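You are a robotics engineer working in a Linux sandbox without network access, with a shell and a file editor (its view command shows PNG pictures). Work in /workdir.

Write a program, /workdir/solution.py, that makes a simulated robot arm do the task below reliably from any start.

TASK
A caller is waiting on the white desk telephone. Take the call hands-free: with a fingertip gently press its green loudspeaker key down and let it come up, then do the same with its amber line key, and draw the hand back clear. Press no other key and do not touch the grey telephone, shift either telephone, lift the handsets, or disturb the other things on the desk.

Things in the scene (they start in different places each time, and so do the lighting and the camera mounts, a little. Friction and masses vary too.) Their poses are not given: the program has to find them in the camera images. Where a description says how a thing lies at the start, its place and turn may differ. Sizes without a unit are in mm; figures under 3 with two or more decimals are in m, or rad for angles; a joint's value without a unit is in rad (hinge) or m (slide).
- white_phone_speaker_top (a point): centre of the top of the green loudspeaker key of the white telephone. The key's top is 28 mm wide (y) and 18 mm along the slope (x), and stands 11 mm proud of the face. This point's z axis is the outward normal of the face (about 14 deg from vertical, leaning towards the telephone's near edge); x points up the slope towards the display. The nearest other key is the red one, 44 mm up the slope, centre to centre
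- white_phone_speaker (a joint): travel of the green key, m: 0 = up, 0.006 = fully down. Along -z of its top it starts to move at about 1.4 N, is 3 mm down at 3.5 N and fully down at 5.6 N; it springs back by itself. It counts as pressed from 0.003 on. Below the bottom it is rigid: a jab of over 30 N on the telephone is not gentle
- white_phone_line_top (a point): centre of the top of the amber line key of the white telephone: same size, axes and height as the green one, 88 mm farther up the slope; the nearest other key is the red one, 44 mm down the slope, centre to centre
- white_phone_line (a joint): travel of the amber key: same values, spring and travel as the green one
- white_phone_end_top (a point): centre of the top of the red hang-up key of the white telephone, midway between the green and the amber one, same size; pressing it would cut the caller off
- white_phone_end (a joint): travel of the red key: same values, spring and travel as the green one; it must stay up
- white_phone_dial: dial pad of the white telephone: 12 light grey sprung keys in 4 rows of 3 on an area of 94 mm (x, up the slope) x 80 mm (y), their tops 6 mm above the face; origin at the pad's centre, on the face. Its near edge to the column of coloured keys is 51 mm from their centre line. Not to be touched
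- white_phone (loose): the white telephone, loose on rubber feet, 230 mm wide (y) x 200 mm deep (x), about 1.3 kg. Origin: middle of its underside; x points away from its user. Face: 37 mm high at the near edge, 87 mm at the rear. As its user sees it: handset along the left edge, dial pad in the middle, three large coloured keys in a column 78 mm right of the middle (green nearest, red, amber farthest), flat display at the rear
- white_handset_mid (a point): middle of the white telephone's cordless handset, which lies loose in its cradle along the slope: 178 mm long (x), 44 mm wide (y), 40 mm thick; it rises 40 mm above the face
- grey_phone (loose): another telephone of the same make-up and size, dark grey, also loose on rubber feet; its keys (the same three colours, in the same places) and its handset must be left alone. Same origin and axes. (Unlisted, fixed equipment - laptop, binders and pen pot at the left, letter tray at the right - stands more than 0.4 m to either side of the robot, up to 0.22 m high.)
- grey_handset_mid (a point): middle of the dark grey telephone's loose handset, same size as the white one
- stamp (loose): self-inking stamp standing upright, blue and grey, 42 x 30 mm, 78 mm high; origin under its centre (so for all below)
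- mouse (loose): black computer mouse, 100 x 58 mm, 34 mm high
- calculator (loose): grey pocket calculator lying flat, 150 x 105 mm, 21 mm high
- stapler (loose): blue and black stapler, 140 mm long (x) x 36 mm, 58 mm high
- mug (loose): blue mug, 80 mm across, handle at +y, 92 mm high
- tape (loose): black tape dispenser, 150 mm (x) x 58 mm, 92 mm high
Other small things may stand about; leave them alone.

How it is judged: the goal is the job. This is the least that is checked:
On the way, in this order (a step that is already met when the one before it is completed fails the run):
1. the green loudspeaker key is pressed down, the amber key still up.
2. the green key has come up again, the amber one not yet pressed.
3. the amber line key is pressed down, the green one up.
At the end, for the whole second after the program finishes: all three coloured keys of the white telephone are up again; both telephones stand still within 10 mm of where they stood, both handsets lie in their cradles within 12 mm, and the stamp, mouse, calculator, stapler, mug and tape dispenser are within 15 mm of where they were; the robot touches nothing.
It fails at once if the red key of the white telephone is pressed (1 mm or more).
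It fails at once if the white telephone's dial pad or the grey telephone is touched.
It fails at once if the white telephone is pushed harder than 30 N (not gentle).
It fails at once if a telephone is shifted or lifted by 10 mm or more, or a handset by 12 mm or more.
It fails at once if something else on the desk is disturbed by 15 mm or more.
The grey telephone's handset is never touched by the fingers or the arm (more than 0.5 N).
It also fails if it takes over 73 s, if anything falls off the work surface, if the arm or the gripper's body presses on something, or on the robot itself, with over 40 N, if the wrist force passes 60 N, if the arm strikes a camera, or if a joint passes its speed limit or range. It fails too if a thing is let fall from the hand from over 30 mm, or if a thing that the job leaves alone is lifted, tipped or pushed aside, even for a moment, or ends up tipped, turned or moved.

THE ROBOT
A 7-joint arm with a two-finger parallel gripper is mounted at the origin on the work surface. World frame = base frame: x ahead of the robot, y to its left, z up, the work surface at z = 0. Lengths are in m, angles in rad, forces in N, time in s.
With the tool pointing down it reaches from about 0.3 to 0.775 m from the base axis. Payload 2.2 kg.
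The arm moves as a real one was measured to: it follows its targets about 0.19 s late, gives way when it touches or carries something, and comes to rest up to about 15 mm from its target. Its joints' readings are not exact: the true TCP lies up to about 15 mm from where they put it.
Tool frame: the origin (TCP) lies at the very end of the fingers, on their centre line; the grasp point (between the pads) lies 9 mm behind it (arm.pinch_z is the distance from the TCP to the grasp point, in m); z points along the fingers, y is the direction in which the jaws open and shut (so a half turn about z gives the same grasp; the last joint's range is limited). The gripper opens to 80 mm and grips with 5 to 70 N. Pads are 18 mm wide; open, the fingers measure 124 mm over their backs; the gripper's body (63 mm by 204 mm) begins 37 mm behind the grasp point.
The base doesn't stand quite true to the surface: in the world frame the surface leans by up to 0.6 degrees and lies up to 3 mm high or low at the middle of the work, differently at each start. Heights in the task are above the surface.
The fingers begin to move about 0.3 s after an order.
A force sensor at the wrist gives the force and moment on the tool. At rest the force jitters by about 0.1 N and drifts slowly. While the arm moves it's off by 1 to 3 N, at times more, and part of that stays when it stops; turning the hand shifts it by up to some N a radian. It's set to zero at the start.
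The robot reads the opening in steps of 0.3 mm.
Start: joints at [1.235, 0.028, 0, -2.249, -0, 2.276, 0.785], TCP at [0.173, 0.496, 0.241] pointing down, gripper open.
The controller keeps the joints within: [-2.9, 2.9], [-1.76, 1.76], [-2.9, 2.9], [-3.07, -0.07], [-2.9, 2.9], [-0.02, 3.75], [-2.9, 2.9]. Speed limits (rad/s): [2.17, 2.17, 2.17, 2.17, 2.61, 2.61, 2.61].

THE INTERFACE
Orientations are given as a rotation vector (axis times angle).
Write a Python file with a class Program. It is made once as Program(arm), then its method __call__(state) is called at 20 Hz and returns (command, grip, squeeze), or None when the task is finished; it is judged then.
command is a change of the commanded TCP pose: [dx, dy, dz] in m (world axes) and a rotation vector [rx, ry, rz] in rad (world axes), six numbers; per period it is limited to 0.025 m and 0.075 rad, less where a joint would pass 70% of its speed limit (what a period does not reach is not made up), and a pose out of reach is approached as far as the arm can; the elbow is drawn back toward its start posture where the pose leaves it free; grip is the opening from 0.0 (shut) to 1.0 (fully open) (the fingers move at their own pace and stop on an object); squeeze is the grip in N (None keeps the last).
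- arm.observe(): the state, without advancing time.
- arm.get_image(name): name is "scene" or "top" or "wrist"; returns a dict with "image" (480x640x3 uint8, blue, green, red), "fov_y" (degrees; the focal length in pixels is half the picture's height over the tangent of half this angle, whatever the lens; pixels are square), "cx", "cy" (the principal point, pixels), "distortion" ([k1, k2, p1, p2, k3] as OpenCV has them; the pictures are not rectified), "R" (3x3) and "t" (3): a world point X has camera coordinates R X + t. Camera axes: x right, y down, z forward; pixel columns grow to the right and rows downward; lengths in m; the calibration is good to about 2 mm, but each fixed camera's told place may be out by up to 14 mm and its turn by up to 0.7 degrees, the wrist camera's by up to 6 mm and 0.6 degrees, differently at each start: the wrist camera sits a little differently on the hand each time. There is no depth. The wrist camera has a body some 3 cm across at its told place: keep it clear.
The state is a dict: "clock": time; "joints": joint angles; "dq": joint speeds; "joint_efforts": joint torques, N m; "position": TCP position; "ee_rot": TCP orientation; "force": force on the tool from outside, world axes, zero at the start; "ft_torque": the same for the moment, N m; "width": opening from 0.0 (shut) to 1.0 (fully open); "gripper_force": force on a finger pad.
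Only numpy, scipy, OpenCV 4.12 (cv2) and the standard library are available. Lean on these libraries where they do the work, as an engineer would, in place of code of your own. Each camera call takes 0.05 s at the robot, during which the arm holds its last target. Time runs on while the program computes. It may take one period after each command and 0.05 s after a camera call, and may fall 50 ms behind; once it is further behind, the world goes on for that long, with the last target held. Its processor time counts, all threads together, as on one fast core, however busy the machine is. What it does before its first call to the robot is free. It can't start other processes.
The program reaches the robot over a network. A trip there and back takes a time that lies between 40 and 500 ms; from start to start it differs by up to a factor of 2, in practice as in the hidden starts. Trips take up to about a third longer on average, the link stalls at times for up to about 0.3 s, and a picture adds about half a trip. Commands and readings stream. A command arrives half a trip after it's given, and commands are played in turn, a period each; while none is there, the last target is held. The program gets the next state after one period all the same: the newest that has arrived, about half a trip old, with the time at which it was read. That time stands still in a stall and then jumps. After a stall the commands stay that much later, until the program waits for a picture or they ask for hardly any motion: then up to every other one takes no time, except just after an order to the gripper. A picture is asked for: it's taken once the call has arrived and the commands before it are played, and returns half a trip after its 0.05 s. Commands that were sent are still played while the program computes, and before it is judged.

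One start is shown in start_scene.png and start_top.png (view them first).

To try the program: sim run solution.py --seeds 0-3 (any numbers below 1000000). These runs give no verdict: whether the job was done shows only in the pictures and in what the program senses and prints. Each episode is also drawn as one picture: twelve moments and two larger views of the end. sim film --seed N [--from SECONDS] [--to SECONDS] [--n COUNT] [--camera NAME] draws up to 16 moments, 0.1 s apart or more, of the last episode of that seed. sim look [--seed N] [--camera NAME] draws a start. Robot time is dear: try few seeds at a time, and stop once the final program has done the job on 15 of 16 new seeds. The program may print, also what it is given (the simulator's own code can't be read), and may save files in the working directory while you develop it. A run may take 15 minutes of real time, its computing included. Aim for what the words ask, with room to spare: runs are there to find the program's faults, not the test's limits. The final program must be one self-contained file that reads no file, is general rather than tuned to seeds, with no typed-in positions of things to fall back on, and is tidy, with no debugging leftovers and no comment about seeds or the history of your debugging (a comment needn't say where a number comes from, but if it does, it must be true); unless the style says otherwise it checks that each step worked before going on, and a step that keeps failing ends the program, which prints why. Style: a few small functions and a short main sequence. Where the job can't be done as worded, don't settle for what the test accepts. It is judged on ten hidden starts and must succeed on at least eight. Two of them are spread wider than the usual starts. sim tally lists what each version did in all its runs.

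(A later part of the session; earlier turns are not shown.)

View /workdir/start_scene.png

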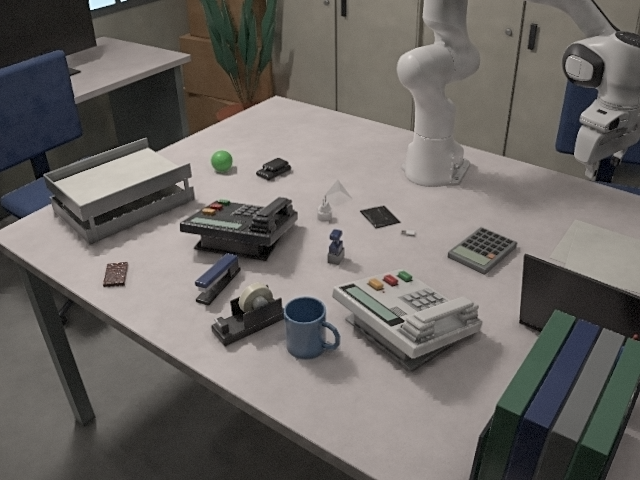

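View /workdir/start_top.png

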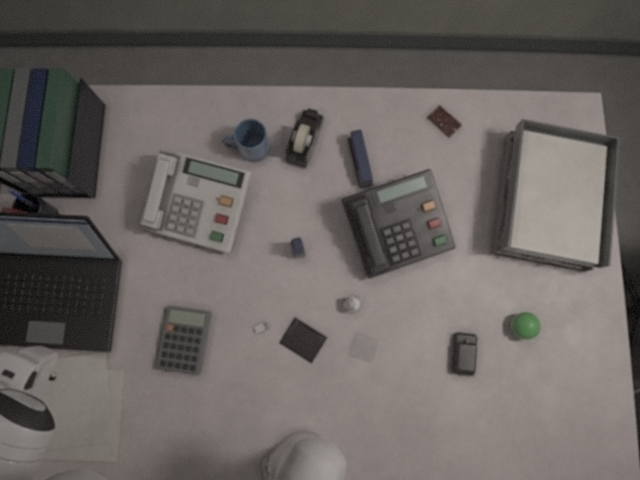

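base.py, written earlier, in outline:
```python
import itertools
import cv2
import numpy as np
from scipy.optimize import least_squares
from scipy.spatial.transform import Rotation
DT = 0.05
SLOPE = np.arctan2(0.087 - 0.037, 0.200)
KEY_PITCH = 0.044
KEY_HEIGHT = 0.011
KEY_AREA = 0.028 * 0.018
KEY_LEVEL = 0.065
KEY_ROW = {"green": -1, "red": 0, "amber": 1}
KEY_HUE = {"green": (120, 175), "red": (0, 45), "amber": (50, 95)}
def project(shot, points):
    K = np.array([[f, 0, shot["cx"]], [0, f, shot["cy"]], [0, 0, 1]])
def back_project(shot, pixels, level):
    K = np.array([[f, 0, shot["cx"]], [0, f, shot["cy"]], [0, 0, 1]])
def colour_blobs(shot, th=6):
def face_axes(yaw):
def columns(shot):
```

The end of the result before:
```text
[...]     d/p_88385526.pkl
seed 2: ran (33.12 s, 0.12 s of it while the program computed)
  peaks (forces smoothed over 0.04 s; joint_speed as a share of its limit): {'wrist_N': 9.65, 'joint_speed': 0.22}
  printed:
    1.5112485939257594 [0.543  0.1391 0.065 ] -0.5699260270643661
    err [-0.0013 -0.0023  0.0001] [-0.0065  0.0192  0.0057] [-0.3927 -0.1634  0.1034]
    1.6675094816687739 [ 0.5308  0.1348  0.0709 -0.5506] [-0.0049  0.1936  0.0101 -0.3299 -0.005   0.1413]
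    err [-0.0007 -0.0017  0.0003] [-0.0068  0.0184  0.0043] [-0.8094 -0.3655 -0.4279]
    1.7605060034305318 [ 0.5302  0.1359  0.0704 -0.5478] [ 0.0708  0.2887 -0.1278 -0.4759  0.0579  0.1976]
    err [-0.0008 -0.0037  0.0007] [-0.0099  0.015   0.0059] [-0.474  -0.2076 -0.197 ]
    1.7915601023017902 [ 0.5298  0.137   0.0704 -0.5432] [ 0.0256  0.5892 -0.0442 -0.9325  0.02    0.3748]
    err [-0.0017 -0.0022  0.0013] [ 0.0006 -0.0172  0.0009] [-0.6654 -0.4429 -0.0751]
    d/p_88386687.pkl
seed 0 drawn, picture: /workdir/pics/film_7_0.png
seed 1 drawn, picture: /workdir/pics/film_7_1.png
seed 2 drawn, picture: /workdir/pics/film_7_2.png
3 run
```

```bash
cd /workdir; cat > t2.py <<'E'
from base import *
import pickle
np.set_printoptions(precision=1,suppress=True,linewidth=200)
rows=[]
for f in('88386850','88385526','88386687'):
    log,shots=pickle.load(open(f'd/p_{f}.pkl','rb'))
    rows.append(np.hstack([shots[i][0]['image'] for i in(2,4,5)]))
    R=Rotation.from_rotvec(log[-1][2]);p0=log[-1][1]
    print(f)
    for st,p,r in log[-230::6]:
        print(f"{st['clock']:.2f}",R.inv().apply(p-p0)[2].round(4)*1e3//.1/10,R.inv().apply(st['position']-p0)*1e3,R.inv().apply(st['force']),(R.inv()*Rotation.from_rotvec(st['ee_rot'])).as_rotvec()*1e3)
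cv2.imwrite('m.png',np.vstack(rows))
E
python3 t2.py
```

View /workdir/m.png

View /workdir/pics/film_7_1.png

```text
88386850
19.49 6.2 [-0.5  3.2  0.6] [1.7 1.1 0.3] [9.6 7.4 2.3]
19.76 8.0 [-0.5  3.5  2.1] [1.5 0.8 0.2] [7.1 6.6 2. ]
20.09 9.8 [-0.6  3.8  4. ] [ 1.6  0.8 -0. ] [4.  5.8 1.6]
20.38 11.7 [-0.6  4.1  5.6] [1.6 1.  0. ] [1.2 5.  1.3]
20.71 13.4 [-0.7  4.4  7.4] [1.6 0.7 0.4] [-1.8  4.1  1.2]
20.95 15.2 [-0.7  4.6  8.6] [ 1.5  0.9 -0. ] [-3.9  3.4  1.2]
21.27 17.1 [-0.7  5.  10.3] [ 1.6  0.7 -0.2] [-6.7  2.6  1.3]
21.60 18.8 [-0.8  5.3 12.1] [1.8 0.8 0.1] [-9.8  1.7  1.4]
21.90 20.6 [-0.9  5.6 13.8] [ 1.5  0.8 -0. ] [-12.7   0.8   1.7]
22.15 22.4 [-0.9  5.8 15.1] [1.2 0.8 0.1] [-14.9   0.1   2. ]
22.47 24.2 [-1.   5.8 17. ] [1.3 0.9 0.2] [-15.2  -0.1   2.1]
22.79 26.0 [-1.   5.7 18.6] [1.5 0.9 0.2] [-15.2  -0.4   2.1]
23.07 27.9 [-1.   5.7 20.1] [ 1.8  1.2 -0.1] [-15.1  -0.5   2.1]
23.24 29.6 [-1.   5.7 21.1] [ 1.5  1.2 -0.1] [-15.   -0.7   2.2]
23.70 31.4 [-1.   5.7 23.8] [ 1.5  1.2 -0.3] [-14.9  -1.    2.2]
23.97 33.3 [-1.   5.7 25.4] [1.4 1.  0.2] [-14.8  -1.2   2.2]
24.27 35.0 [-1.   5.6 27.2] [1.7 1.  0.1] [-14.7  -1.5   2.2]
24.61 36.9 [-1.1  5.6 29.2] [ 1.7  0.8 -0.1] [-14.7  -1.8   2.2]
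24.91 38.6 [-1.1  5.6 30.7] [ 1.1  1.  -0.1] [-14.6  -1.9   2.3]
25.16 40.4 [-1.1  5.6 32.2] [ 1.6  1.2 -0. ] [-14.5  -2.2   2.3]
25.50 42.2 [-1.1  5.5 33.4] [ 0.8  1.5 -1.3] [-14.4  -2.3   2.2]
25.78 44.0 [-1.1  5.5 34.1] [ 1.2  1.4 -2. ] [-13.8  -2.3   2.3]
26.02 45.9 [-1.1  5.5 34.8] [ 1.1  1.8 -2.5] [-12.8  -2.2   2.4]
26.39 47.7 [-1.2  5.5 36. ] [ 1.1  2.  -3.4] [-11.6  -2.2   2.5]
26.61 49.4 [-1.2  5.5 36.7] [ 1.1  2.3 -3.7] [-11.1  -2.3   2.6]
26.92 50.9 [-1.2  5.4 37.6] [ 0.8  2.5 -4.1] [-10.3  -2.4   2.7]
27.23 50.9 [-1.2  5.4 38.6] [ 0.5  2.5 -4.9] [-9.6 -2.5  2.8]
27.56 50.9 [-1.2  5.4 39.5] [ 0.1  3.7 -6.7] [-8.8 -2.6  2.8]
27.88 50.9 [-1.2  5.3 39.5] [-0.7  4.1 -7.6] [-9.1 -2.9  2.5]
28.18 50.9 [-1.2  5.3 39.5] [-1.   4.7 -8.4] [-9.3 -3.2  2.3]
29.49 50.7 [-1.1  5.2 39.5] [-1.7  5.3 -9.2] [-10.1  -4.    1.9]
29.81 37.0 [-1.1  5.2 39.5] [-1.7  5.3 -9.3] [-10.1  -4.    1.9]
30.07 13.8 [-1.1  5.2 39.5] [-1.6  5.5 -9. ] [-10.1  -4.    1.9]
30.38 0.2 [-1.1  5.1 39.3] [-1.6  5.6 -6. ] [-10.3  -3.3   1.2]
30.72 0.0 [ 1.6  1.  31.2] [0.9 0.9 0.2] [3.  5.6 1.2]
30.98 0.0 [ 4.7 -3.1 16.6] [ 1.3  1.3 -0.2] [ 6.3 10.8  1.5]
31.23 0.0 [ 6.7 -3.7  6.2] [ 1.9  0.8 -0.1] [ 8.2 13.1  5. ]
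31.62 0.0 [ 5.  -3.   5.8] [1.6 1.2 0.1] [ 7.8 11.1  4.1]
31.82 0.0 [ 4.3 -3.6  5.7] [ 1.8  0.9 -0. ] [ 8.1 10.6  2.5]
88385526
18.25 6.2 [-1.3 -1.9  0.5] [-0.6  0.1 -0.3] [ -8.9  13.6 -11.3]
18.54 8.0 [-1.6 -1.8  2.1] [-0.8 -0.3 -0.3] [ -7.9  12.3 -11.2]
18.88 9.8 [-2.  -1.7  4. ] [-0.7 -0.  -0.1] [ -6.7  10.7 -11.1]
19.19 11.7 [-2.3 -1.6  5.5] [-0.7  0.  -0.1] [ -5.8   9.6 -11. ]
19.48 13.4 [-2.6 -1.5  7. ] [-0.8  0.4  0.1] [ -4.8   8.4 -10.9]
19.77 15.2 [-2.9 -1.5  8.7] [-0.9  0.2  0.1] [ -3.7   7.1 -10.8]
20.11 17.1 [-3.1 -1.6 10.5] [-0.8 -0.1  0. ] [ -2.3   6.  -10.7]
20.32 18.8 [-3.2 -1.7 11.7] [-0.9 -0.2  0.1] [ -1.3   5.3 -10.7]
20.70 20.6 [-3.3 -1.9 13.9] [-0.6  0.  -0.3] [  0.4   4.  -10.7]
20.98 22.4 [-3.4 -2.  15.5] [-0.8 -0.1 -0.3] [  1.6   3.1 -10.7]
21.30 24.2 [-3.6 -2.1 17.3] [-0.7 -0.1 -0.1] [  3.    2.1 -10.6]
21.61 26.0 [-3.7 -2.2 19.1] [-0.8 -0.1 -0.4] [  4.3   1.1 -10.6]
21.90 27.9 [-3.8 -2.3 20.7] [-0.6 -0.3 -0.3] [  5.6   0.2 -10.6]
22.12 29.6 [-3.9 -2.4 22. ] [-0.7 -0.3  0.1] [  6.5  -0.5 -10.5]
22.50 31.4 [-4.1 -2.6 24.1] [-0.8 -0.3 -0.3] [  8.2  -1.6 -10.5]
22.76 33.3 [-4.2 -2.6 25.6] [-0.6 -0.1 -0.4] [  9.3  -2.4 -10.5]
23.06 35.0 [-4.3 -2.7 27.3] [-0.7 -0.5 -0.3] [ 10.6  -3.3 -10.4]
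23.39 36.9 [-4.5 -2.8 29.2] [-0.7 -0.2 -0.2] [ 12.   -4.3 -10.3]
23.65 38.6 [-4.5 -2.8 30.1] [-1.4 -1.  -1.5] [ 12.5  -4.7 -10.2]
24.00 40.4 [-4.5 -2.9 30.5] [-0.8 -1.1 -1.8] [ 12.7  -5.2 -10.2]
24.28 42.2 [-4.5 -2.9 31.4] [-1.2 -0.9 -2.5] [ 13.1  -5.6 -10.2]
24.60 44.0 [-4.5 -2.9 32.3] [-1.4 -1.2 -2.9] [ 13.1  -5.7 -10.1]
24.88 45.9 [-4.5 -2.9 33.2] [-1.5 -1.1 -3.6] [ 13.1  -5.8 -10.1]
25.20 47.7 [-4.5 -2.9 34.1] [-1.5 -1.4 -4.2] [ 13.1  -5.9 -10. ]
25.50 49.4 [-4.5 -2.9 35. ] [-1.8 -1.6 -4.7] [ 13.1  -6.  -10. ]
25.76 50.9 [-4.5 -2.9 35.7] [-1.8 -1.7 -5.3] [ 13.1  -6.1 -10. ]
26.09 50.9 [-4.5 -2.9 36.3] [-2.3 -2.3 -6.8] [13.  -6.3 -9.9]
26.33 50.9 [-4.5 -2.9 36.3] [-2.1 -2.3 -6.8] [12.9 -6.5 -9.9]
26.70 50.9 [-4.5 -2.9 36.3] [-2.2 -2.3 -6.7] [12.7 -6.6 -9.9]
26.98 50.9 [-4.5 -2.9 36.3] [-2.2 -2.2 -6.7] [ 12.7  -6.7 -10. ]
27.72 50.7 [-4.5 -2.9 36.3] [-2.2 -2.2 -6.6] [ 12.5  -6.9 -10. ]
28.04 37.0 [-4.5 -2.9 36.3] [-2.2 -2.2 -6.7] [ 12.5  -6.9 -10. ]
28.32 13.8 [-4.4 -2.8 36.3] [-2.9 -2.6 -6.3] [ 12.4  -6.8 -10. ]
28.62 0.2 [-2.2 -1.1 31.5] [-2.5 -1.6 -1.9] [  6.6  -2.  -10.6]
28.94 0.0 [ 5.7  5.2 12.9] [-0.5 -0.2 -0.4] [-13.4  14.9 -13.6]
29.22 0.0 [6.3 6.1 4.3] [-0.7 -0.3 -0.1] [-15.9  16.5 -13.7]
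29.55 0.0 [5.3 5.2 4.9] [-0.6 -0.4 -0.1] [-14.2  14.6 -13.5]
29.83 0.0 [5.3 5.2 4.9] [-0.7 -0.4 -0. ] [-14.2  14.6 -13.5]
30.13 0.0 [5.3 5.2 4.9] [-0.7 -0.2  0.1] [-14.2  14.6 -13.5]
88386687
19.14 6.2 [-0.6  3.1  0.6] [-0.4  0.5 -0. ] [ 7.5 11.3  1.5]
19.43 8.0 [-0.8  3.1  2. ] [-0.4  0.3 -0. ] [ 6.  10.3  1.5]
19.62 9.8 [-0.9  3.1  2.7] [-0.6  0.6 -0.1] [5.2 9.6 1.4]
20.04 11.7 [-1.3  3.2  5. ] [-0.4  0.3 -0. ] [2.6 7.6 1.3]
20.33 13.4 [-1.6  3.3  6.6] [-0.2  0.5 -0.1] [0.8 6.2 1.3]
20.60 15.2 [-1.8  3.3  8.1] [-0.4  0.4  0. ] [-0.8  4.9  1.2]
20.88 17.1 [-1.8  3.6  9.7] [-0.4  0.6 -0.1] [-2.8  3.7  1.3]
21.23 18.8 [-1.8  4.  11.7] [-0.6  0.6 -0.2] [-5.2  2.3  1.5]
21.50 20.6 [-1.7  4.4 13.3] [-0.3  0.2 -0.1] [-7.2  1.1  1.6]
21.77 22.4 [-1.7  4.7 14.8] [-0.2  0.5 -0.3] [-9.   0.   1.7]
22.13 24.2 [-1.7  5.1 16.9] [-0.1  0.6 -0.3] [-11.6  -1.5   1.9]
22.43 26.0 [-1.6  5.4 18.6] [-0.1  0.7 -0.2] [-13.6  -2.8   2. ]
22.74 27.9 [-1.5  5.7 20.4] [-0.1  0.8 -0.3] [-15.   -3.8   2.1]
22.90 29.6 [-1.5  5.7 21.3] [-0.3  0.7 -0.3] [-15.   -4.    2.2]
23.29 31.4 [-1.6  5.7 23.7] [-0.3  0.6 -0.6] [-14.9  -4.2   2.2]
23.57 33.3 [-1.6  5.7 25.3] [-0.1  0.7 -0.4] [-14.9  -4.4   2.2]
23.93 35.0 [-1.6  5.6 27.4] [-0.4  0.7 -0.4] [-14.8  -4.5   2.2]
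24.18 36.9 [-1.6  5.6 29. ] [-0.1  0.1 -0.5] [-14.8  -4.7   2.2]
24.53 38.6 [-1.6  5.6 30.5] [-0.6  1.1 -1.7] [-14.6  -4.8   2.2]
24.84 40.4 [-1.6  5.6 30.9] [-0.7  1.  -2.1] [-14.   -4.9   2.2]
25.06 42.2 [-1.6  5.6 31.6] [-0.6  1.2 -2.4] [-13.4  -4.8   2.3]
25.43 44.0 [-1.6  5.5 32.8] [-0.8  1.4 -3. ] [-12.7  -4.8   2.3]
25.73 45.9 [-1.7  5.5 33.7] [-1.1  1.5 -3.7] [-12.2  -4.9   2.4]
26.04 47.7 [-1.7  5.5 34.7] [-1.1  1.7 -4.4] [-11.7  -4.9   2.4]
26.33 49.4 [-1.7  5.5 35.6] [-1.3  1.9 -5.2] [-11.2  -5.    2.5]
26.63 50.9 [-1.7  5.5 36.5] [-1.2  2.3 -5.6] [-10.7  -5.1   2.5]
26.91 50.9 [-1.7  5.4 36.6] [-1.7  3.1 -7.5] [-10.5  -5.3   2.5]
27.18 50.9 [-1.7  5.4 36.7] [-2.1  3.4 -8.5] [-10.4  -5.6   2.6]
27.54 50.9 [-1.7  5.4 36.7] [-2.2  3.7 -8.7] [-10.4  -5.8   2.6]
27.84 50.9 [-1.7  5.4 36.7] [-2.5  3.7 -8.5] [-10.5  -5.9   2.6]
28.75 50.7 [-1.7  5.4 36.7] [-2.5  3.9 -8.9] [-10.6  -6.2   2.5]
29.00 37.0 [-1.7  5.4 36.7] [-2.4  4.1 -8.8] [-10.7  -6.3   2.5]
29.34 13.8 [-1.7  5.4 36.6] [-2.3  4.  -8.4] [-10.7  -6.1   2.4]
29.58 0.2 [-1.6  5.3 36.5] [-2.6  4.2 -6.7] [-11.1  -5.4   1.9]
29.82 0.0 [-0.1  3.5 33. ] [-2.2  3.4 -2.3] [-6.6 -0.2  1. ]
30.14 0.0 [ 4.6 -3.9 14.9] [-0.6  0.3 -0.4] [ 8.6 11.2  0.6]
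30.57 0.0 [ 5.3 -4.   5.5] [-0.3  0.7  0.3] [ 9.9 11.5  2.4]
30.63 0.0 [ 5.  -3.8  5.6] [-0.7  0.8 -0. ] [ 9.5 11.1  2.4]
31.17 0.0 [ 4.9 -3.7  5.8] [-0.3  0.5  0.1] [ 9.2 10.8  2.3]
```

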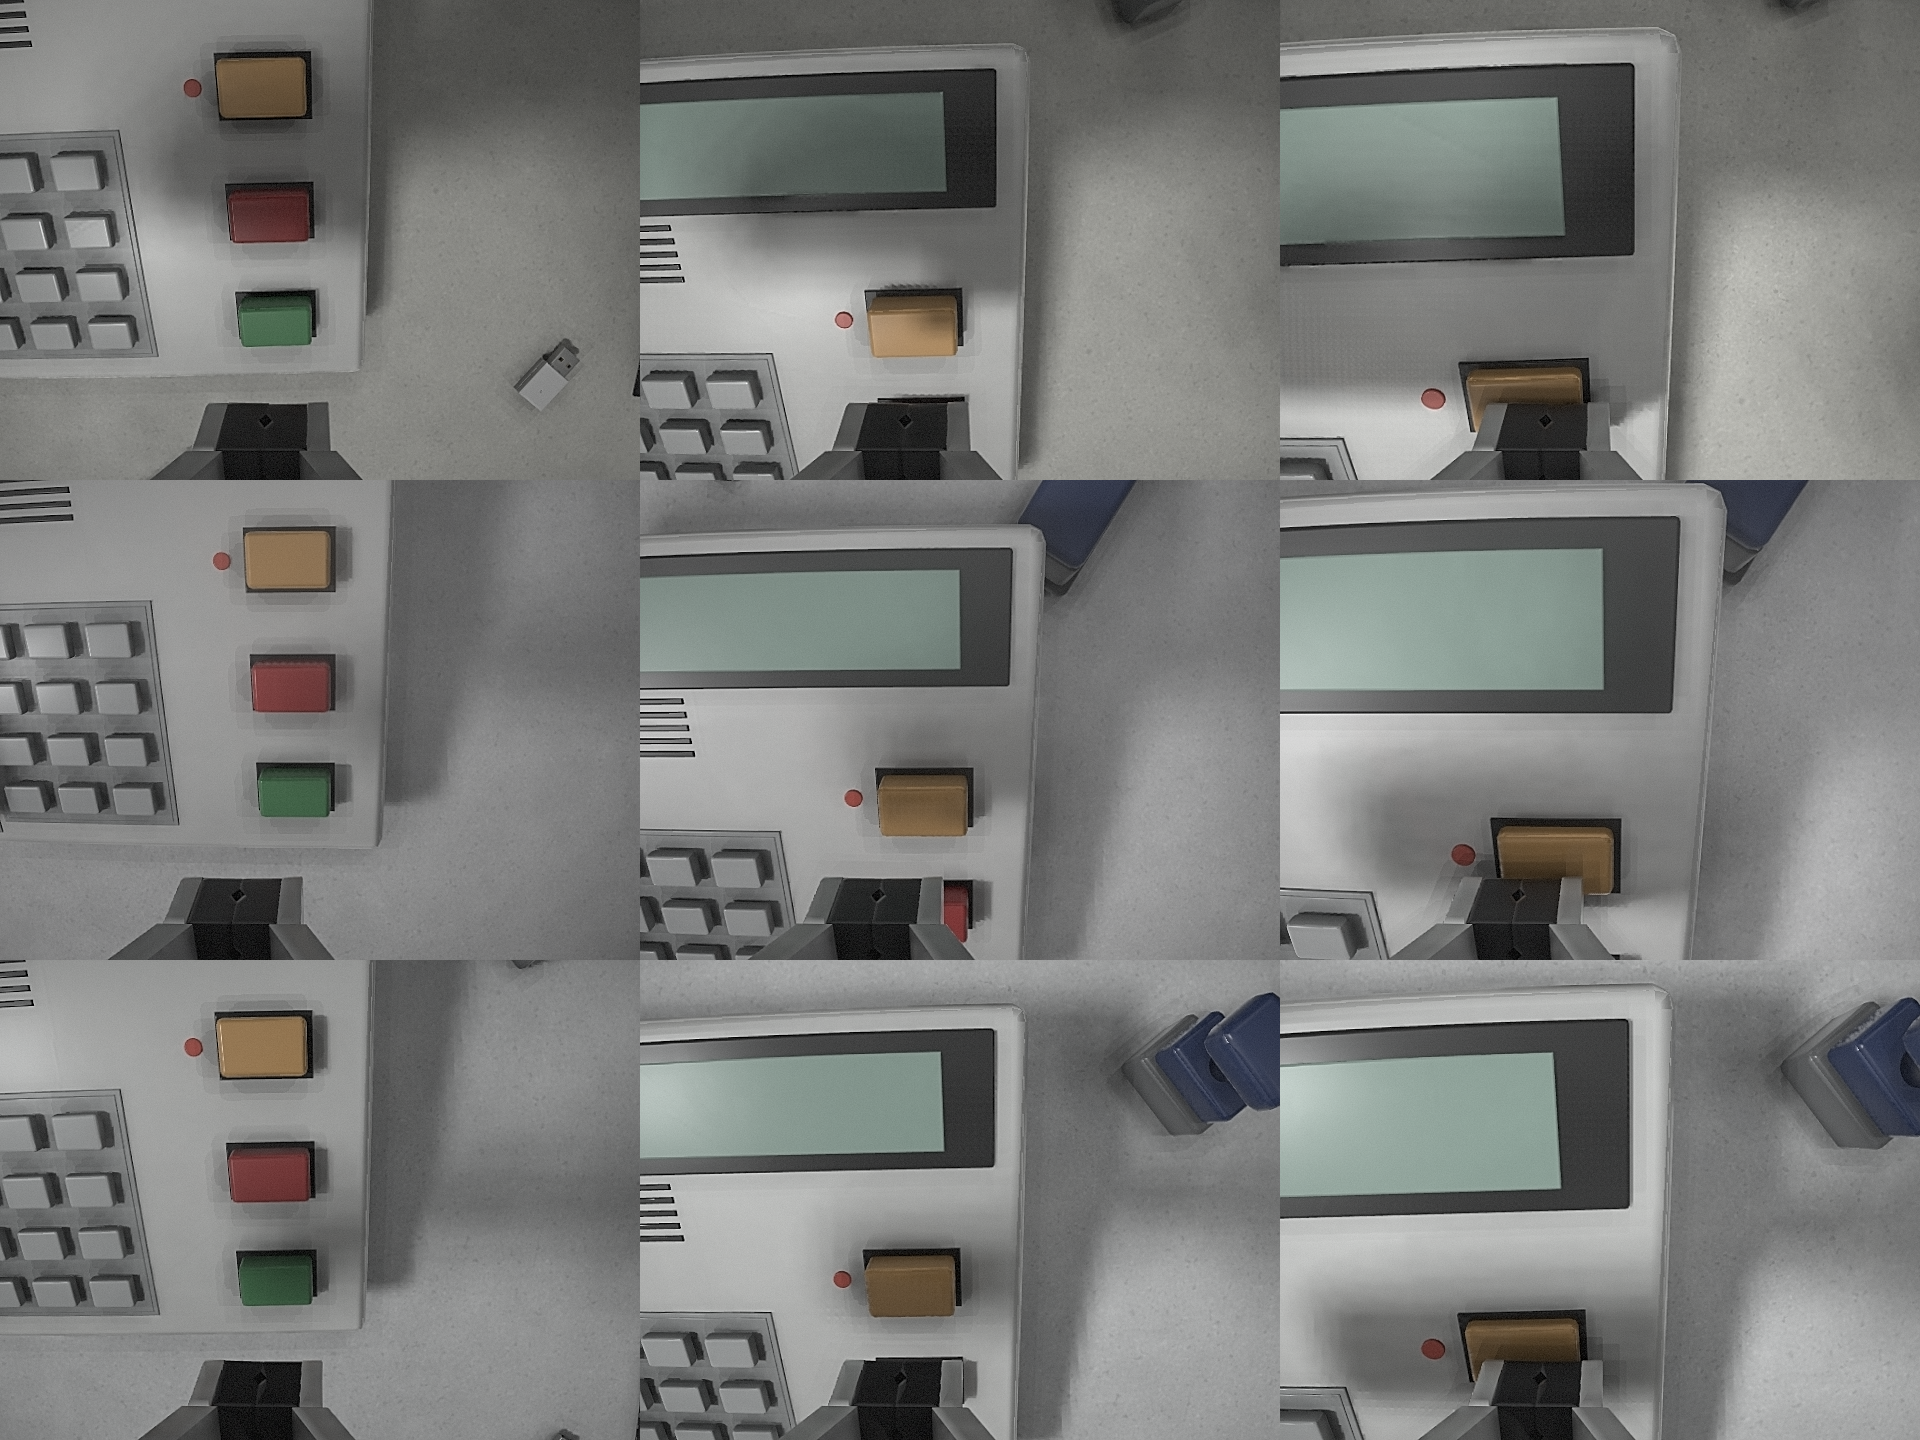

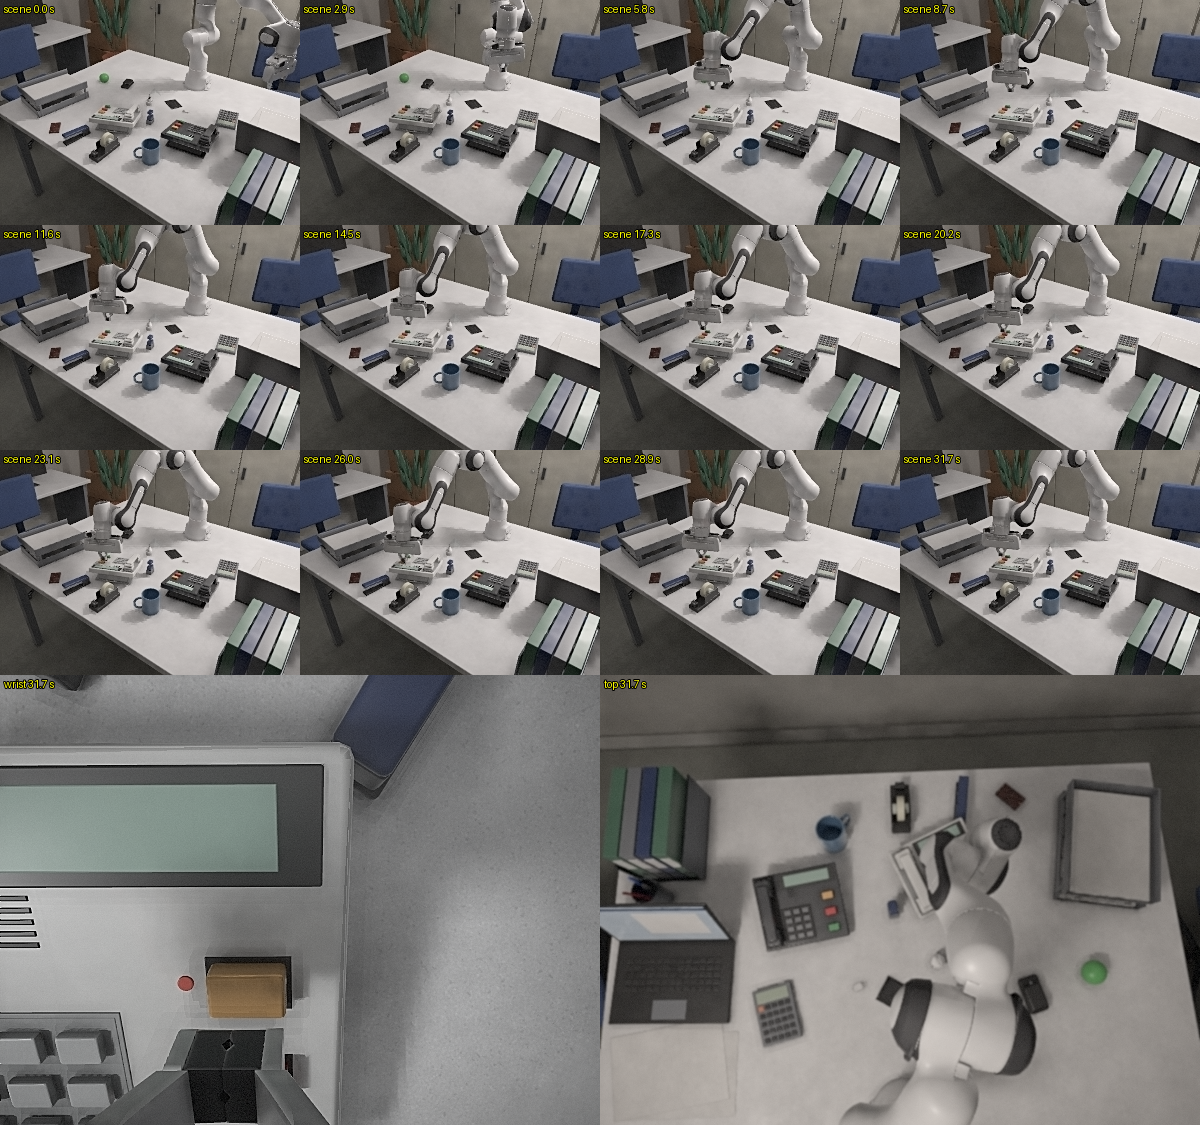

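```bash
cd /workdir; mkdir -p top w; cp pics/look_*.png top/; rm top/look_7.png; for s in $(seq 0 15); do f=$(sim look --seed $s --camera wrist | awk '{print $2}'); cp $f w/$s.png; done; cat > t3.py <<'E'
from base import *
import pickle,glob
d=pickle.load(open(sorted(glob.glob('d/start*'))[0],'rb'));sh=d['wrist'];st=d['st']
R=Rotation.from_rotvec(st['ee_rot'])
P=project(sh,st['position']+R.apply([[x,y,z] for x in(.009,) for y in (.04,.0485) for z in(0,-.018)]+[[0,.04,0]]))
C=[]
for s in range(16):
    im=cv2.resize(cv2.convertScaleAbs(cv2.imread(f'w/{s}.png'),alpha=1.7)[340:480,370:530],None,fx=3,fy=3)
    for p in P: cv2.circle(im,tuple(((p-[370,340])*3).astype(int).tolist()),3,(0,0,255),-1)
    C.append(im)
cv2.imwrite('m.png',np.vstack([np.hstack(C[i:i+4]) for i in range(0,16,4)]))
E
python3 t3.py; sim film --seed 2 --from 27.5 --to 28 --n 1 --camera scene
```

View /workdir/m.png

```text
picture: /workdir/pics/part_0_2.png
```

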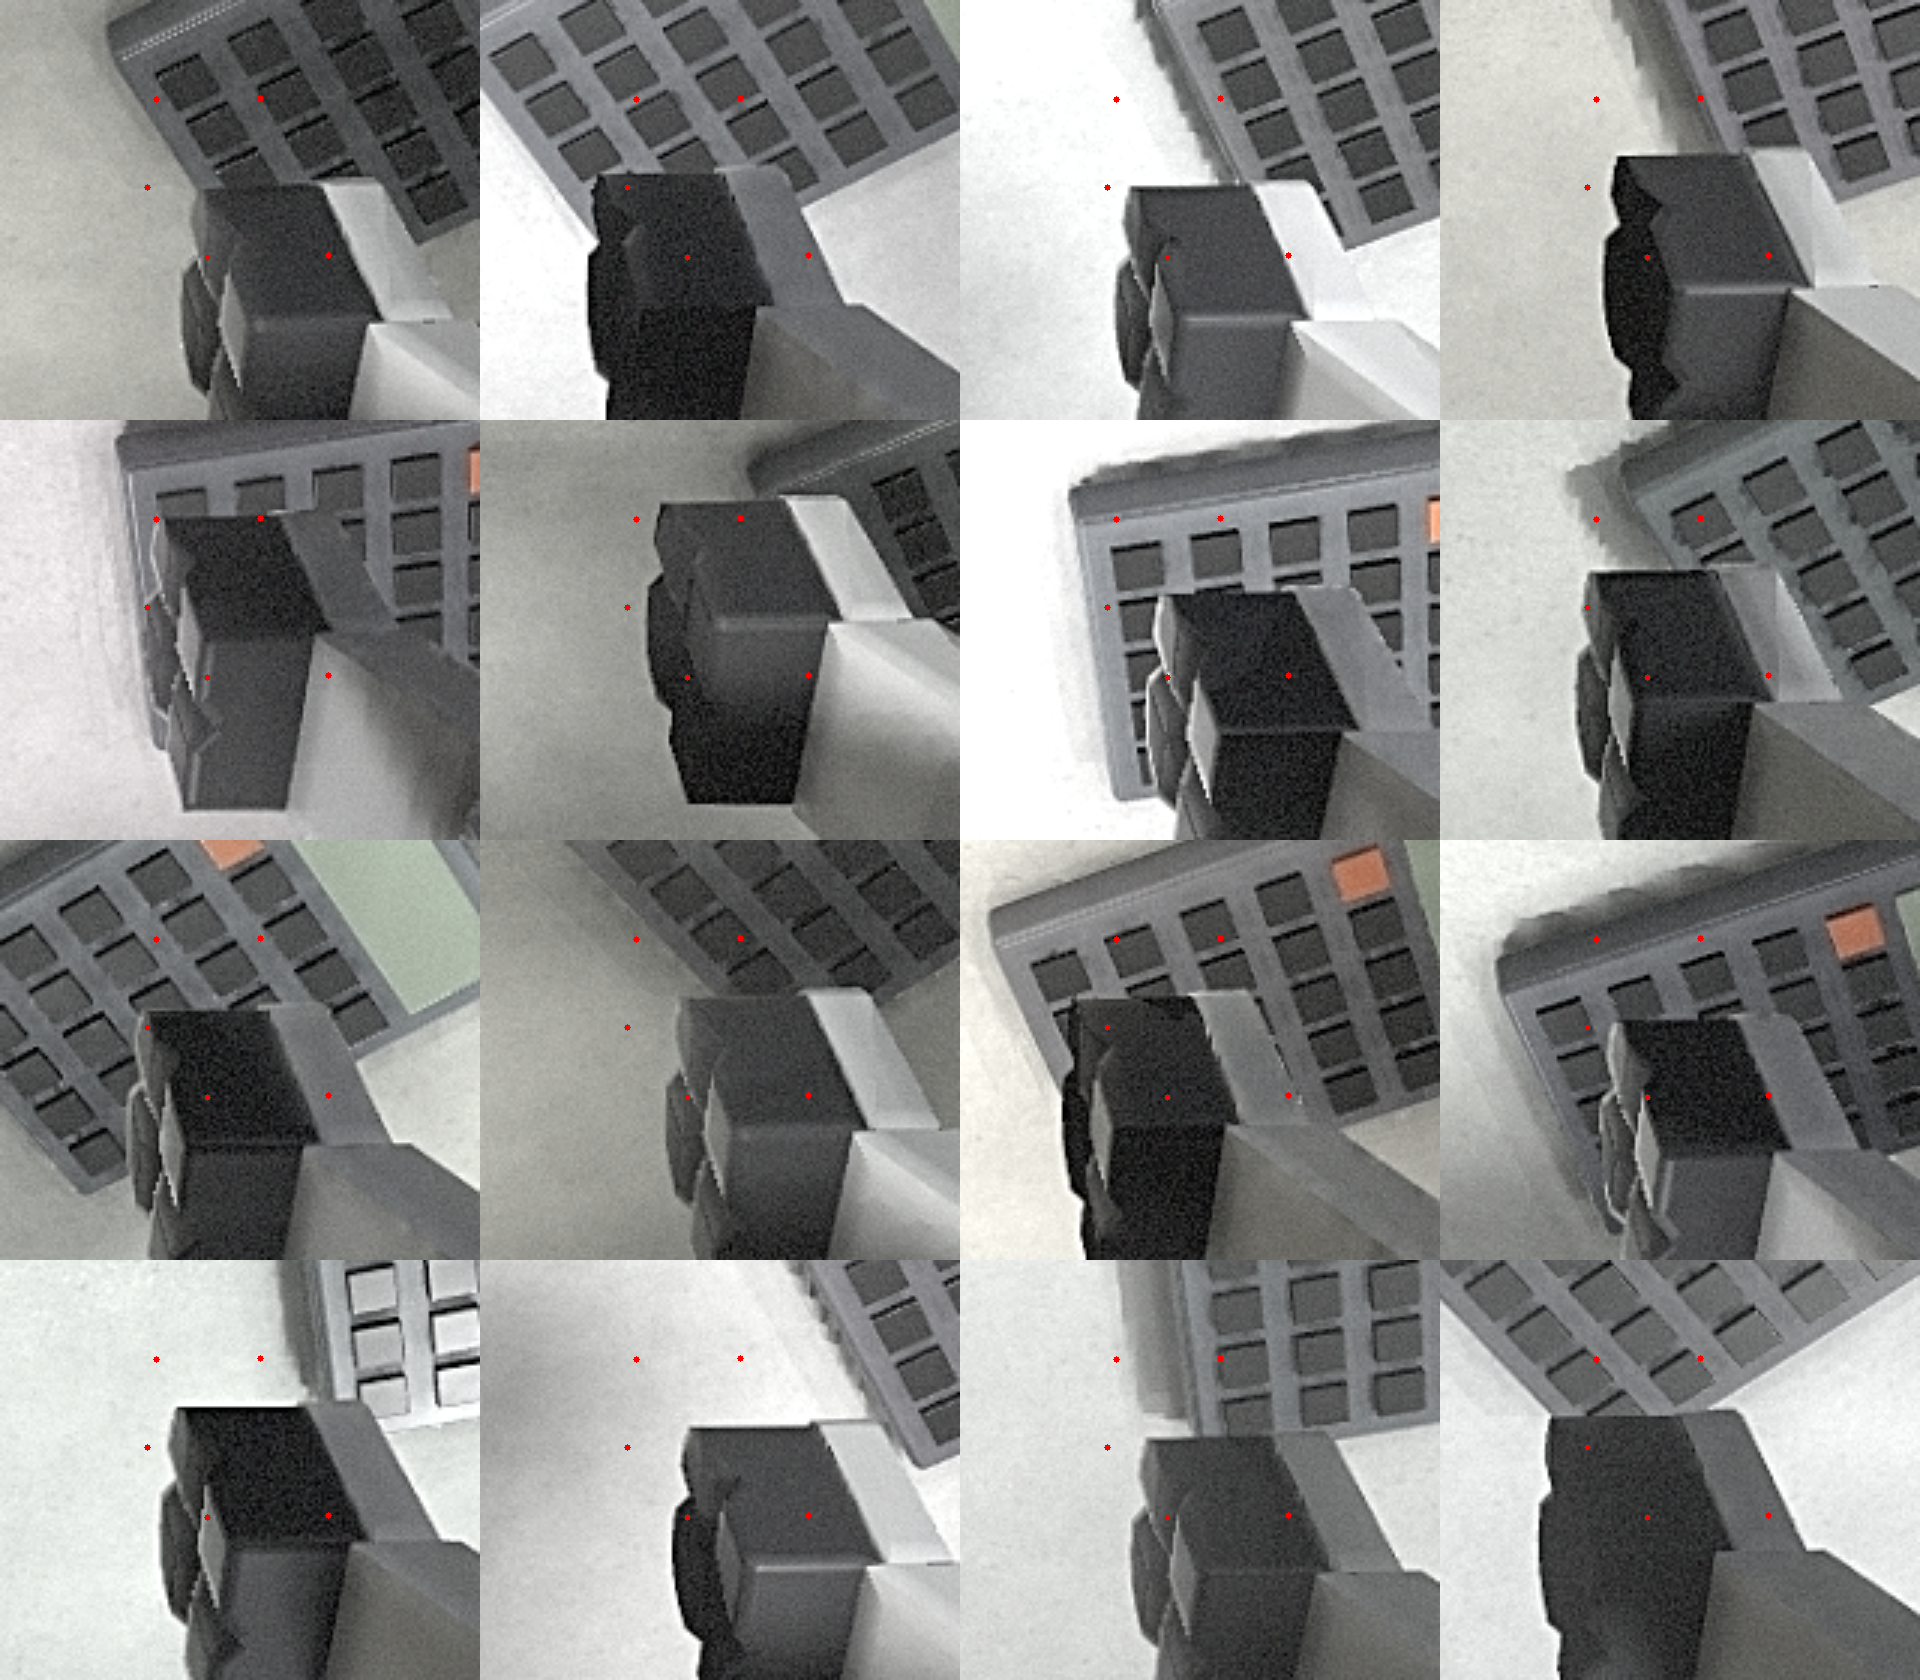

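```bash
cd /workdir; cat > solution.py <<'E'
"""Take a call on the white telephone: press its green key, then its amber key.

A fixed camera finds the telephone by its column of coloured keys, the wrist camera
measures that column closely, and the shut fingertips press each key by feel.
"""
import itertools
from typing import NamedTuple

import cv2
import numpy as np
from scipy.optimize import least_squares
from scipy.spatial.transform import Rotation, Slerp

PERIOD = 0.05

# The telephone
SLOPE = np.arctan2(0.087 - 0.037, 0.200)
KEY_HEIGHT = 0.011
KEY_AREA = 0.028 * 0.018
KEY_LEVEL = 0.07  # rough height of the keys above the desk
KEY_X = {"green": -0.044, "red": 0.0, "amber": 0.044}
KEY_HUE = {"green": (120, 175), "red": (0, 45), "amber": (50, 95)}  # Lab hue, degrees
PRESSED_TRAVEL = 0.003

# Seeing
CHROMA_LEVELS = (8, 5, 12, 3.5)  # Lab chroma thresholds, tried in turn
FAR_VIEW = np.array([-0.005, 0.0, 0.15])  # TCP in the key column's frame
NEAR_VIEW = np.array([-0.028, 0.0, 0.07])
MOUNT_PLAY = 36  # pixels by which the fingertips may miss their told place

# Moving and pressing
TRAVEL_HEIGHT = 0.30
HOVER = 0.025
TOUCH_FORCE = 1.0
PRESS_FORCE = 6.5  # a key is fully down at 5.6 N
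MAX_PUSH = 0.035  # how far below a key's top the yielding arm's target may go
POINT_DOWN = Rotation.from_euler("x", np.pi)


class StepFailed(Exception):
    """A step did not work; the message says why."""


class Column(NamedTuple):
    """Frame of a key column: origin on the red key's top, x up the slope, z out of the face."""
    origin: np.ndarray
    yaw: float

    @property
    def axes(self):
        return Rotation.from_euler("ZY", [self.yaw, -SLOPE])

    def world(self, points):
        return self.origin + self.axes.apply(points)


# ---------------------------------------------------------------- seeing

def lens(shot):
    """Camera matrix and distortion of a picture."""
    focal = shot["image"].shape[0] / 2 / np.tan(np.radians(shot["fov_y"]) / 2)
    matrix = np.array([[focal, 0, shot["cx"]], [0, focal, shot["cy"]], [0, 0, 1]])
    return matrix, np.asarray(shot["distortion"], float)


def project(shot, points):
    """Pixels of world points."""
    seen = np.reshape(points, (-1, 3)) @ np.transpose(shot["R"]) + shot["t"]
    return cv2.projectPoints(seen, np.zeros(3), np.zeros(3), *lens(shot))[0][:, 0]


def at_key_level(shot, pixels):
    """World points of pixels, taking them to lie at the height of the keys."""
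    ideal = cv2.undistortPoints(np.array(pixels, float).reshape(-1, 1, 2), *lens(shot))
    rays = cv2.convertPointsToHomogeneous(ideal)[:, 0] @ shot["R"]
    eye = -np.asarray(shot["t"]) @ shot["R"]
    return eye + rays * (KEY_LEVEL - eye[2]) / rays[:, 2:]


def chroma_and_hue(image):
    """Lab chroma and hue of a picture, with the tint of the light taken out."""
    image = cv2.GaussianBlur(image, (3, 3), 0).astype(np.float32) + 1
    sample = image[::8, ::8].reshape(-1, 3)
    tint = np.median(sample / sample.mean(axis=1, keepdims=True), axis=0)
    lab = cv2.cvtColor(image / tint / 256, cv2.COLOR_BGR2Lab)
    return cv2.cartToPolar(lab[..., 1], lab[..., 2], angleInDegrees=True)


def key_blobs(shot, mask):
    """Yield the centres of a mask's key-sized blobs."""
    mask = cv2.morphologyEx(mask.astype(np.uint8), cv2.MORPH_OPEN, np.ones((3, 3), np.uint8))
    for outline in cv2.findContours(mask, cv2.RETR_LIST, cv2.CHAIN_APPROX_SIMPLE)[0]:
        hull = cv2.convexHull(outline)
        area = cv2.contourArea(at_key_level(shot, hull)[:, :2].astype(np.float32))
        if 0.4 < area / KEY_AREA < 4:
            m = cv2.moments(hull)
            yield m["m10"] / m["m00"], m["m01"] / m["m00"]


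def fit_column(shot, pixels):
    """The column whose green, red and amber keys show at these pixels, or None."""
    green, red, amber = at_key_level(shot, pixels)
    stretch = np.linalg.norm(amber - green) / (KEY_X["amber"] - KEY_X["green"])
    if not 0.5 < stretch < 1.5 or np.linalg.norm((green + amber) / 2 - red) > 0.01:
        return None
    centres = [[x, 0, -KEY_HEIGHT / 2] for x in KEY_X.values()]

    def misfit(pose):
        error = project(shot, Column(pose[:3], pose[3]).world(centres)) - pixels
        return np.append(error, (pose[2] - KEY_LEVEL) / 0.01)

    fit = least_squares(misfit, [*red, np.arctan2(amber[1] - green[1], amber[0] - green[0])])
    return Column(fit.x[:3], fit.x[3]) if np.abs(fit.fun).max() < 3.5 else None


def columns_in(shot):
    """Yield the key columns that a picture shows."""
    chroma, hue = chroma_and_hue(shot["image"])
    for level in CHROMA_LEVELS:
        blobs = [key_blobs(shot, (chroma > level) & (hue > low) & (hue < high))
                 for low, high in KEY_HUE.values()]
        for pixels in itertools.product(*blobs):
            if column := fit_column(shot, pixels):
                yield column


def is_white(shot, column):
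    """Whether the face around a column is brighter than its keys; the grey face is darker."""
    grey = cv2.cvtColor(shot["image"], cv2.COLOR_BGR2GRAY)

    def brightness(points):
        pixels = project(shot, column.world(points))
        return np.mean([cv2.getRectSubPix(grey, (3, 3), tuple(pixel)) for pixel in pixels])

    face = [[x, y, -KEY_HEIGHT] for x in KEY_X.values() for y in (-0.026, 0.032)]
    return brightness(face) > brightness([[x, 0, 0] for x in KEY_X.values()])


def mount_error(shot, state, edges):
    """What to add to the wrist camera's t so that the shut fingertips fall on their edges."""
    tool = Rotation.from_rotvec(state["ee_rot"])
    drawing = np.zeros(edges.shape, np.uint8)
    for half in (0.0095, 0.0142):  # half widths of the two pads, and of the two fingertips
        side = [[0.009, -half, -0.002], [0.009, half, -0.002],
                [0.009, half, -0.017], [0.009, -half, -0.017]]
        corners = project(shot, state["position"] + tool.apply(side))
        cv2.polylines(drawing, [np.rint(corners).astype(np.int32)], True, 1)
    x, y, w, h = cv2.boundingRect(drawing)
    padded = np.pad(cv2.GaussianBlur(edges, (0, 0), 2), MOUNT_PLAY)
    window = padded[y:y + h + 2 * MOUNT_PLAY, x:x + w + 2 * MOUNT_PLAY]
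    match = cv2.matchTemplate(window, drawing[y:y + h, x:x + w].astype(np.float32), cv2.TM_CCOEFF)
    shift = np.array(cv2.minMaxLoc(match)[3]) - MOUNT_PLAY
    depth = (shot["R"] @ (state["position"] + tool.apply(np.mean(side, axis=0))) + shot["t"])[2]
    return np.append(shift * depth / lens(shot)[0][0, 0], 0)


# ---------------------------------------------------------------- moving

class Hand:
    """The arm's newest state and commanded pose. Its motions yield one command per period."""

    def __init__(self, arm):
        self.arm = arm
        self.state = arm.observe()
        self.target = np.array(self.state["position"])
        self.turn = Rotation.from_rotvec(self.state["ee_rot"])
        self.edges = 0  # summed over the wrist pictures, in which only the fingers stay put

    def step(self, target, turn):
        command = np.append(target - self.target, (turn * self.turn.inv()).as_rotvec())
        self.target, self.turn = target, turn
        return command

    def hold(self, seconds):
        for _ in range(round(seconds / PERIOD)):
            yield np.zeros(6)

    def glide(self, goal, turn, speed=0.1):
        """Move smoothly to a pose, swinging round the base rather than cutting across to it."""
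        start, end = (np.array([np.hypot(x, y), np.arctan2(y, x), z])
                      for x, y, z in (self.target, goal))
        turns = Slerp([0, 1], Rotation.concatenate([self.turn, turn]))
        seconds = max(np.linalg.norm(goal - self.target) / speed,
                      (turn * self.turn.inv()).magnitude() / 0.6, 0.5)
        for phase in np.linspace(0, np.pi, round(seconds / PERIOD) + 1)[1:]:
            share = (1 - np.cos(phase)) / 2
            radius, bearing, z = start + share * (end - start)
            place = np.array([radius * np.cos(bearing), radius * np.sin(bearing), z])
            yield self.step(place, turns(share))

    def rise(self):
        yield from self.glide(np.append(self.target[:2], TRAVEL_HEIGHT), self.turn, 0.15)

    def wrist_shot(self):
        """A wrist picture, its camera pose corrected by where the fingertips show."""
        shot = self.arm.get_image("wrist")
        smooth = cv2.GaussianBlur(shot["image"], (0, 0), 1.2)
        self.edges = self.edges + cv2.Canny(smooth, 12, 24).astype(np.float32)
        return {**shot, "t": shot["t"] + mount_error(shot, self.arm.observe(), self.edges)}


def creep(hand, top, normal, speed):
    """One period's command along a key's normal, steering the fingertip onto the key's axis."""
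    miss = top - hand.state["position"]
    sideways = miss - normal * (miss @ normal)
    if np.linalg.norm(miss) < 0.004 or miss @ normal > -0.003:
        sideways = 0  # no dragging across the key
    return hand.step(hand.target + (speed * normal + 0.6 * sideways) * PERIOD, hand.turn)


def sprung_travel(trace):
    """How far the key stayed on the fingertip, from (height, force) samples, lowest first."""
    heights, forces = np.transpose(trace)
    free = forces < np.median(forces[-10:]) + TOUCH_FORCE
    return heights[np.argmax(free)] - heights.min()


# ---------------------------------------------------------------- the steps

def find_white_phone(arm):
    for camera in ("top", "top", "scene", "scene"):
        shot = arm.get_image(camera)
        for column in columns_in(shot):
            if is_white(shot, column):
                return column
    raise StepFailed("no fixed camera shows the keys of a white telephone")


def approach(hand, column):
    """Bring the shut hand high over the keys."""
    yield from hand.rise()
    above = np.append(column.world(FAR_VIEW)[:2], TRAVEL_HEIGHT)
    yield from hand.glide(above, column.axes * POINT_DOWN, 0.25)
    if hand.state["width"] > 0.05:
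        raise StepFailed("the fingers did not shut")


def measure(hand, column, view):
    """Measure the column afresh with the wrist camera, backing off if it does not show."""
    for lift in (0, 0.03, 0.07):
        yield from hand.glide(column.world(view + [0, 0, lift]), column.axes * POINT_DOWN)
        yield from hand.hold(0.9)
        for seen in columns_in(hand.wrist_shot()):
            if np.linalg.norm(seen.origin - column.origin) < 0.08:
                return seen
    raise StepFailed("the wrist camera does not show the white telephone's keys")


def push(hand, top, normal):
    """Push until the key bottoms. Returns its travel, or 0 if nothing pushed back."""
    trace = []
    force = 0
    while force < PRESS_FORCE:
        if (top - hand.target) @ normal > MAX_PUSH:
            return 0.0
        yield creep(hand, top, normal, -0.008 if force < 3 else -0.005)
        trace.append(((hand.state["position"] - top) @ normal, hand.state["force"] @ normal))
        forces = np.array(trace)[:, 1]
        force = np.median(forces[-3:]) - np.median(forces[:30])
    yield from hand.hold(0.3)
    return sprung_travel(trace[::-1])


def release(hand, top, normal):
    """Lift the fingertip off the key. Returns how far the key followed it up."""
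    trace = []
    while (hand.state["position"] - top) @ normal < 0.015:
        if (hand.target - top) @ normal > 0.08:
            raise StepFailed("the fingertip does not come off the key")
        yield creep(hand, top, normal, 0.015)
        trace.append(((hand.state["position"] - top) @ normal, hand.state["force"] @ normal))
    return sprung_travel(trace)


def tap(hand, column, key):
    """Press a key and let it come up. Returns the column as last measured."""
    for _ in range(2):
        column = yield from measure(hand, column, NEAR_VIEW)
        top, normal = column.world([KEY_X[key], 0, 0]), column.axes.apply([0, 0, 1])
        yield from hand.glide(top + HOVER * normal, column.axes * POINT_DOWN, 0.06)
        yield from hand.hold(0.7)
        down = yield from push(hand, top, normal)
        up = yield from release(hand, top, normal)
        print(f"{key} key: {down * 1000:.1f} mm down, {up * 1000:.1f} mm up")
        if up >= PRESSED_TRAVEL:
            return column
        if down >= PRESSED_TRAVEL:
            raise StepFailed(f"the {key} key did not come up again")
    raise StepFailed(f"the {key} key does not give way")


def take_call(hand):
    try:
        column = find_white_phone(hand.arm)
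        yield from approach(hand, column)
        column = yield from measure(hand, column, FAR_VIEW)
        for key in ("green", "amber"):
            column = yield from tap(hand, column, key)
        print("Call taken.")
    except StepFailed as reason:
        print(f"Stopped: {reason}.")
    yield from hand.rise()
    yield from hand.hold(0.5)


class Program:
    def __init__(self, arm):
        self.hand = Hand(arm)
        self.commands = take_call(self.hand)

    def __call__(self, state):
        self.hand.state = state
        command = next(self.commands, None)
        return None if command is None else (command, 0.0, 20.0)
E
sed -i 's/if np.linalg.norm(miss) < 0.004 or miss @ normal > -0.003:/if miss @ normal > -0.003:/' solution.py
cat > t4.py <<'E'
import solution as S,numpy as np,cv2,pickle,glob,time
np.set_printoptions(precision=1,suppress=True,linewidth=200)
fs=sorted(glob.glob('d/start*'))
for f in fs:
    d=pickle.load(open(f,'rb'))
    for n in('top','scene'):
        t=time.time();print(n,[(c.origin*1e3,round(float(c.yaw),2)) for c in S.columns_in(d[n]) if S.is_white(d[n],c)],round(time.time()-t,2))
sh=d['top']
for f in sorted(glob.glob('top/*')):
    sh['image']=cv2.imread(f);cs=list(S.columns_in(sh));w=np.array([c.origin for c in cs if S.is_white(sh,c)])
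    print(len(cs),len(w),np.ptp(w,axis=0).max().round(3),end=' | ')
print()
for f in('88386850','88385526','88386687'):
    log,shots=pickle.load(open(f'd/p_{f}.pkl','rb'))
    for sh,st in shots[1:]:
        e=cv2.Canny(cv2.GaussianBlur(sh['image'],(0,0),1.2),12,24).astype(np.float32)
        print(S.mount_error(sh,st,e)*1e3,*[c.origin*1e3 for c in S.columns_in(sh)])
E
python3 t4.py
```

```text
top [(array([ 614.9, -195.7,   69.6]), 0.44), (array([ 614.8, -195.6,   69.5]), 0.44), (array([ 614.8, -195.6,   69.3]), 0.44), (array([ 614.6, -195.7,   69.4]), 0.44)] 0.12
scene [(array([ 652.7, -194.8,   70.1]), 0.42), (array([ 653.2, -194. ,   70.5]), 0.41), (array([ 652.2, -195.6,   69.6]), 0.44), (array([ 653.4, -193.8,   71. ]), 0.41)] 0.04
top [(array([ 422. , -388.7,   69.7]), 0.06), (array([ 422.1, -388.8,   70.1]), 0.06), (array([ 422. , -388.6,   69.7]), 0.06), (array([ 422. , -388.9,   69.7]), 0.07)] 0.02
scene [(array([ 440.1, -366.8,   69.9]), 0.06), (array([ 440.4, -367. ,   69.8]), 0.06), (array([ 440.5, -366.3,   69.8]), 0.09), (array([ 440.4, -366.5,   70. ]), 0.05)] 0.03
top [(array([542.2, 139.5,  70.7]), -0.56), (array([542.1, 139.8,  70.4]), -0.57), (array([542.1, 139.7,  70.3]), -0.56), (array([542.3, 140.2,  70.3]), -0.56)] 0.02
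scene [(array([541.3, 159.4,  69.3]), -0.55), (array([541.5, 160. ,  69.6]), -0.53), (array([541.8, 159.7,  69.4]), -0.56), (array([541.1, 159.5,  69. ]), -0.54)] 0.04
top [(array([462.6, 191.9,  69.9]), -0.43), (array([462.6, 192.4,  70.2]), -0.44), (array([462.3, 191.9,  70.7]), -0.44)] 0.02
scene [(array([427.9, 187.3,  71.2]), -0.43), (array([428.3, 188. ,  71.4]), -0.44), (array([428.1, 187.7,  71.4]), -0.43), (array([427.8, 187.5,  71.3]), -0.44)] 0.03
8 4 0.0 | 8 4 0.001 | 7 3 0.001 | 8 4 0.001 | 6 3 0.001 | 7 3 0.0 | 8 4 0.0 | 8 4 0.0 | 8 4 0.001 | 6 2 0.0 | 7 3 0.0 | 8 4 0.001 | 8 4 0.001 | 8 4 0.001 | 7 3 0.001 | 7 3 0.0 | 7 3 0.001 | 6 3 0.0 | 7 3 0.001 | 8 4 0.0 | 7 3 0.0 | 7 3 0.001 | 8 4 0.001 | 8 4 0.001 | 7 4 0.001 | 7 3 0.001 | 8 4 0.001 | 8 4 0.001 | 6 3 0.0 | 8 4 0.001 | 
[2.7 5.6 0. ] [453.9 189.8  76.5] [454.  189.7  76.3] [453.5 189.8  79.4] [454.1 189.7  76. ]
[2.4 5.8 0. ] [453.3 190.2  76. ] [453.3 190.2  76. ] [452.8 190.2  78.9] [453.3 190.1  76. ]
[2.7 5.8 0. ] [452.5 190.6  76.5] [452.6 190.6  76.2] [452.  190.6  78.7] [452.6 190.7  76.1]
[2.7 5.6 0. ]
[2.7 5.6 0. ]
[-3.6  4.4  0. ] [ 623.8 -223.2   73.3] [ 623.9 -223.2   72.6] [ 623.5 -223.3   74.5] [ 624.  -223.3   72.4]
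[-3.6  4.2  0. ] [ 623.5 -222.9   72.3] [ 623.7 -222.9   71.9] [ 623.2 -223.1   73.8] [ 623.7 -222.9   71.5]
[-3.6  4.2  0. ] [ 623.6 -221.7   69.1] [ 623.6 -221.7   68.7] [ 623.3 -221.9   70.7] [ 623.6 -221.9   68.6]
[-3.3  4.2  0. ]
[-3.3  4.2  0. ]
[1.6 4.9 0. ] [530.7 134.8  71.3] [530.9 134.7  70.6] [530.5 134.9  72.8] [530.9 134.7  70.8]
[1.3 4.9 0. ] [530.2 136.   70.5] [530.2 136.   70.3] [529.8 136.1  72.7] [530.2 136.   70.2]
[1.6 4.9 0. ] [529.8 137.   70.6] [529.8 137.   70.3] [529.4 137.   72. ] [529.8 137.   70.3]
[1.6 4.9 0. ]
[1.6 5.1 0. ]
```

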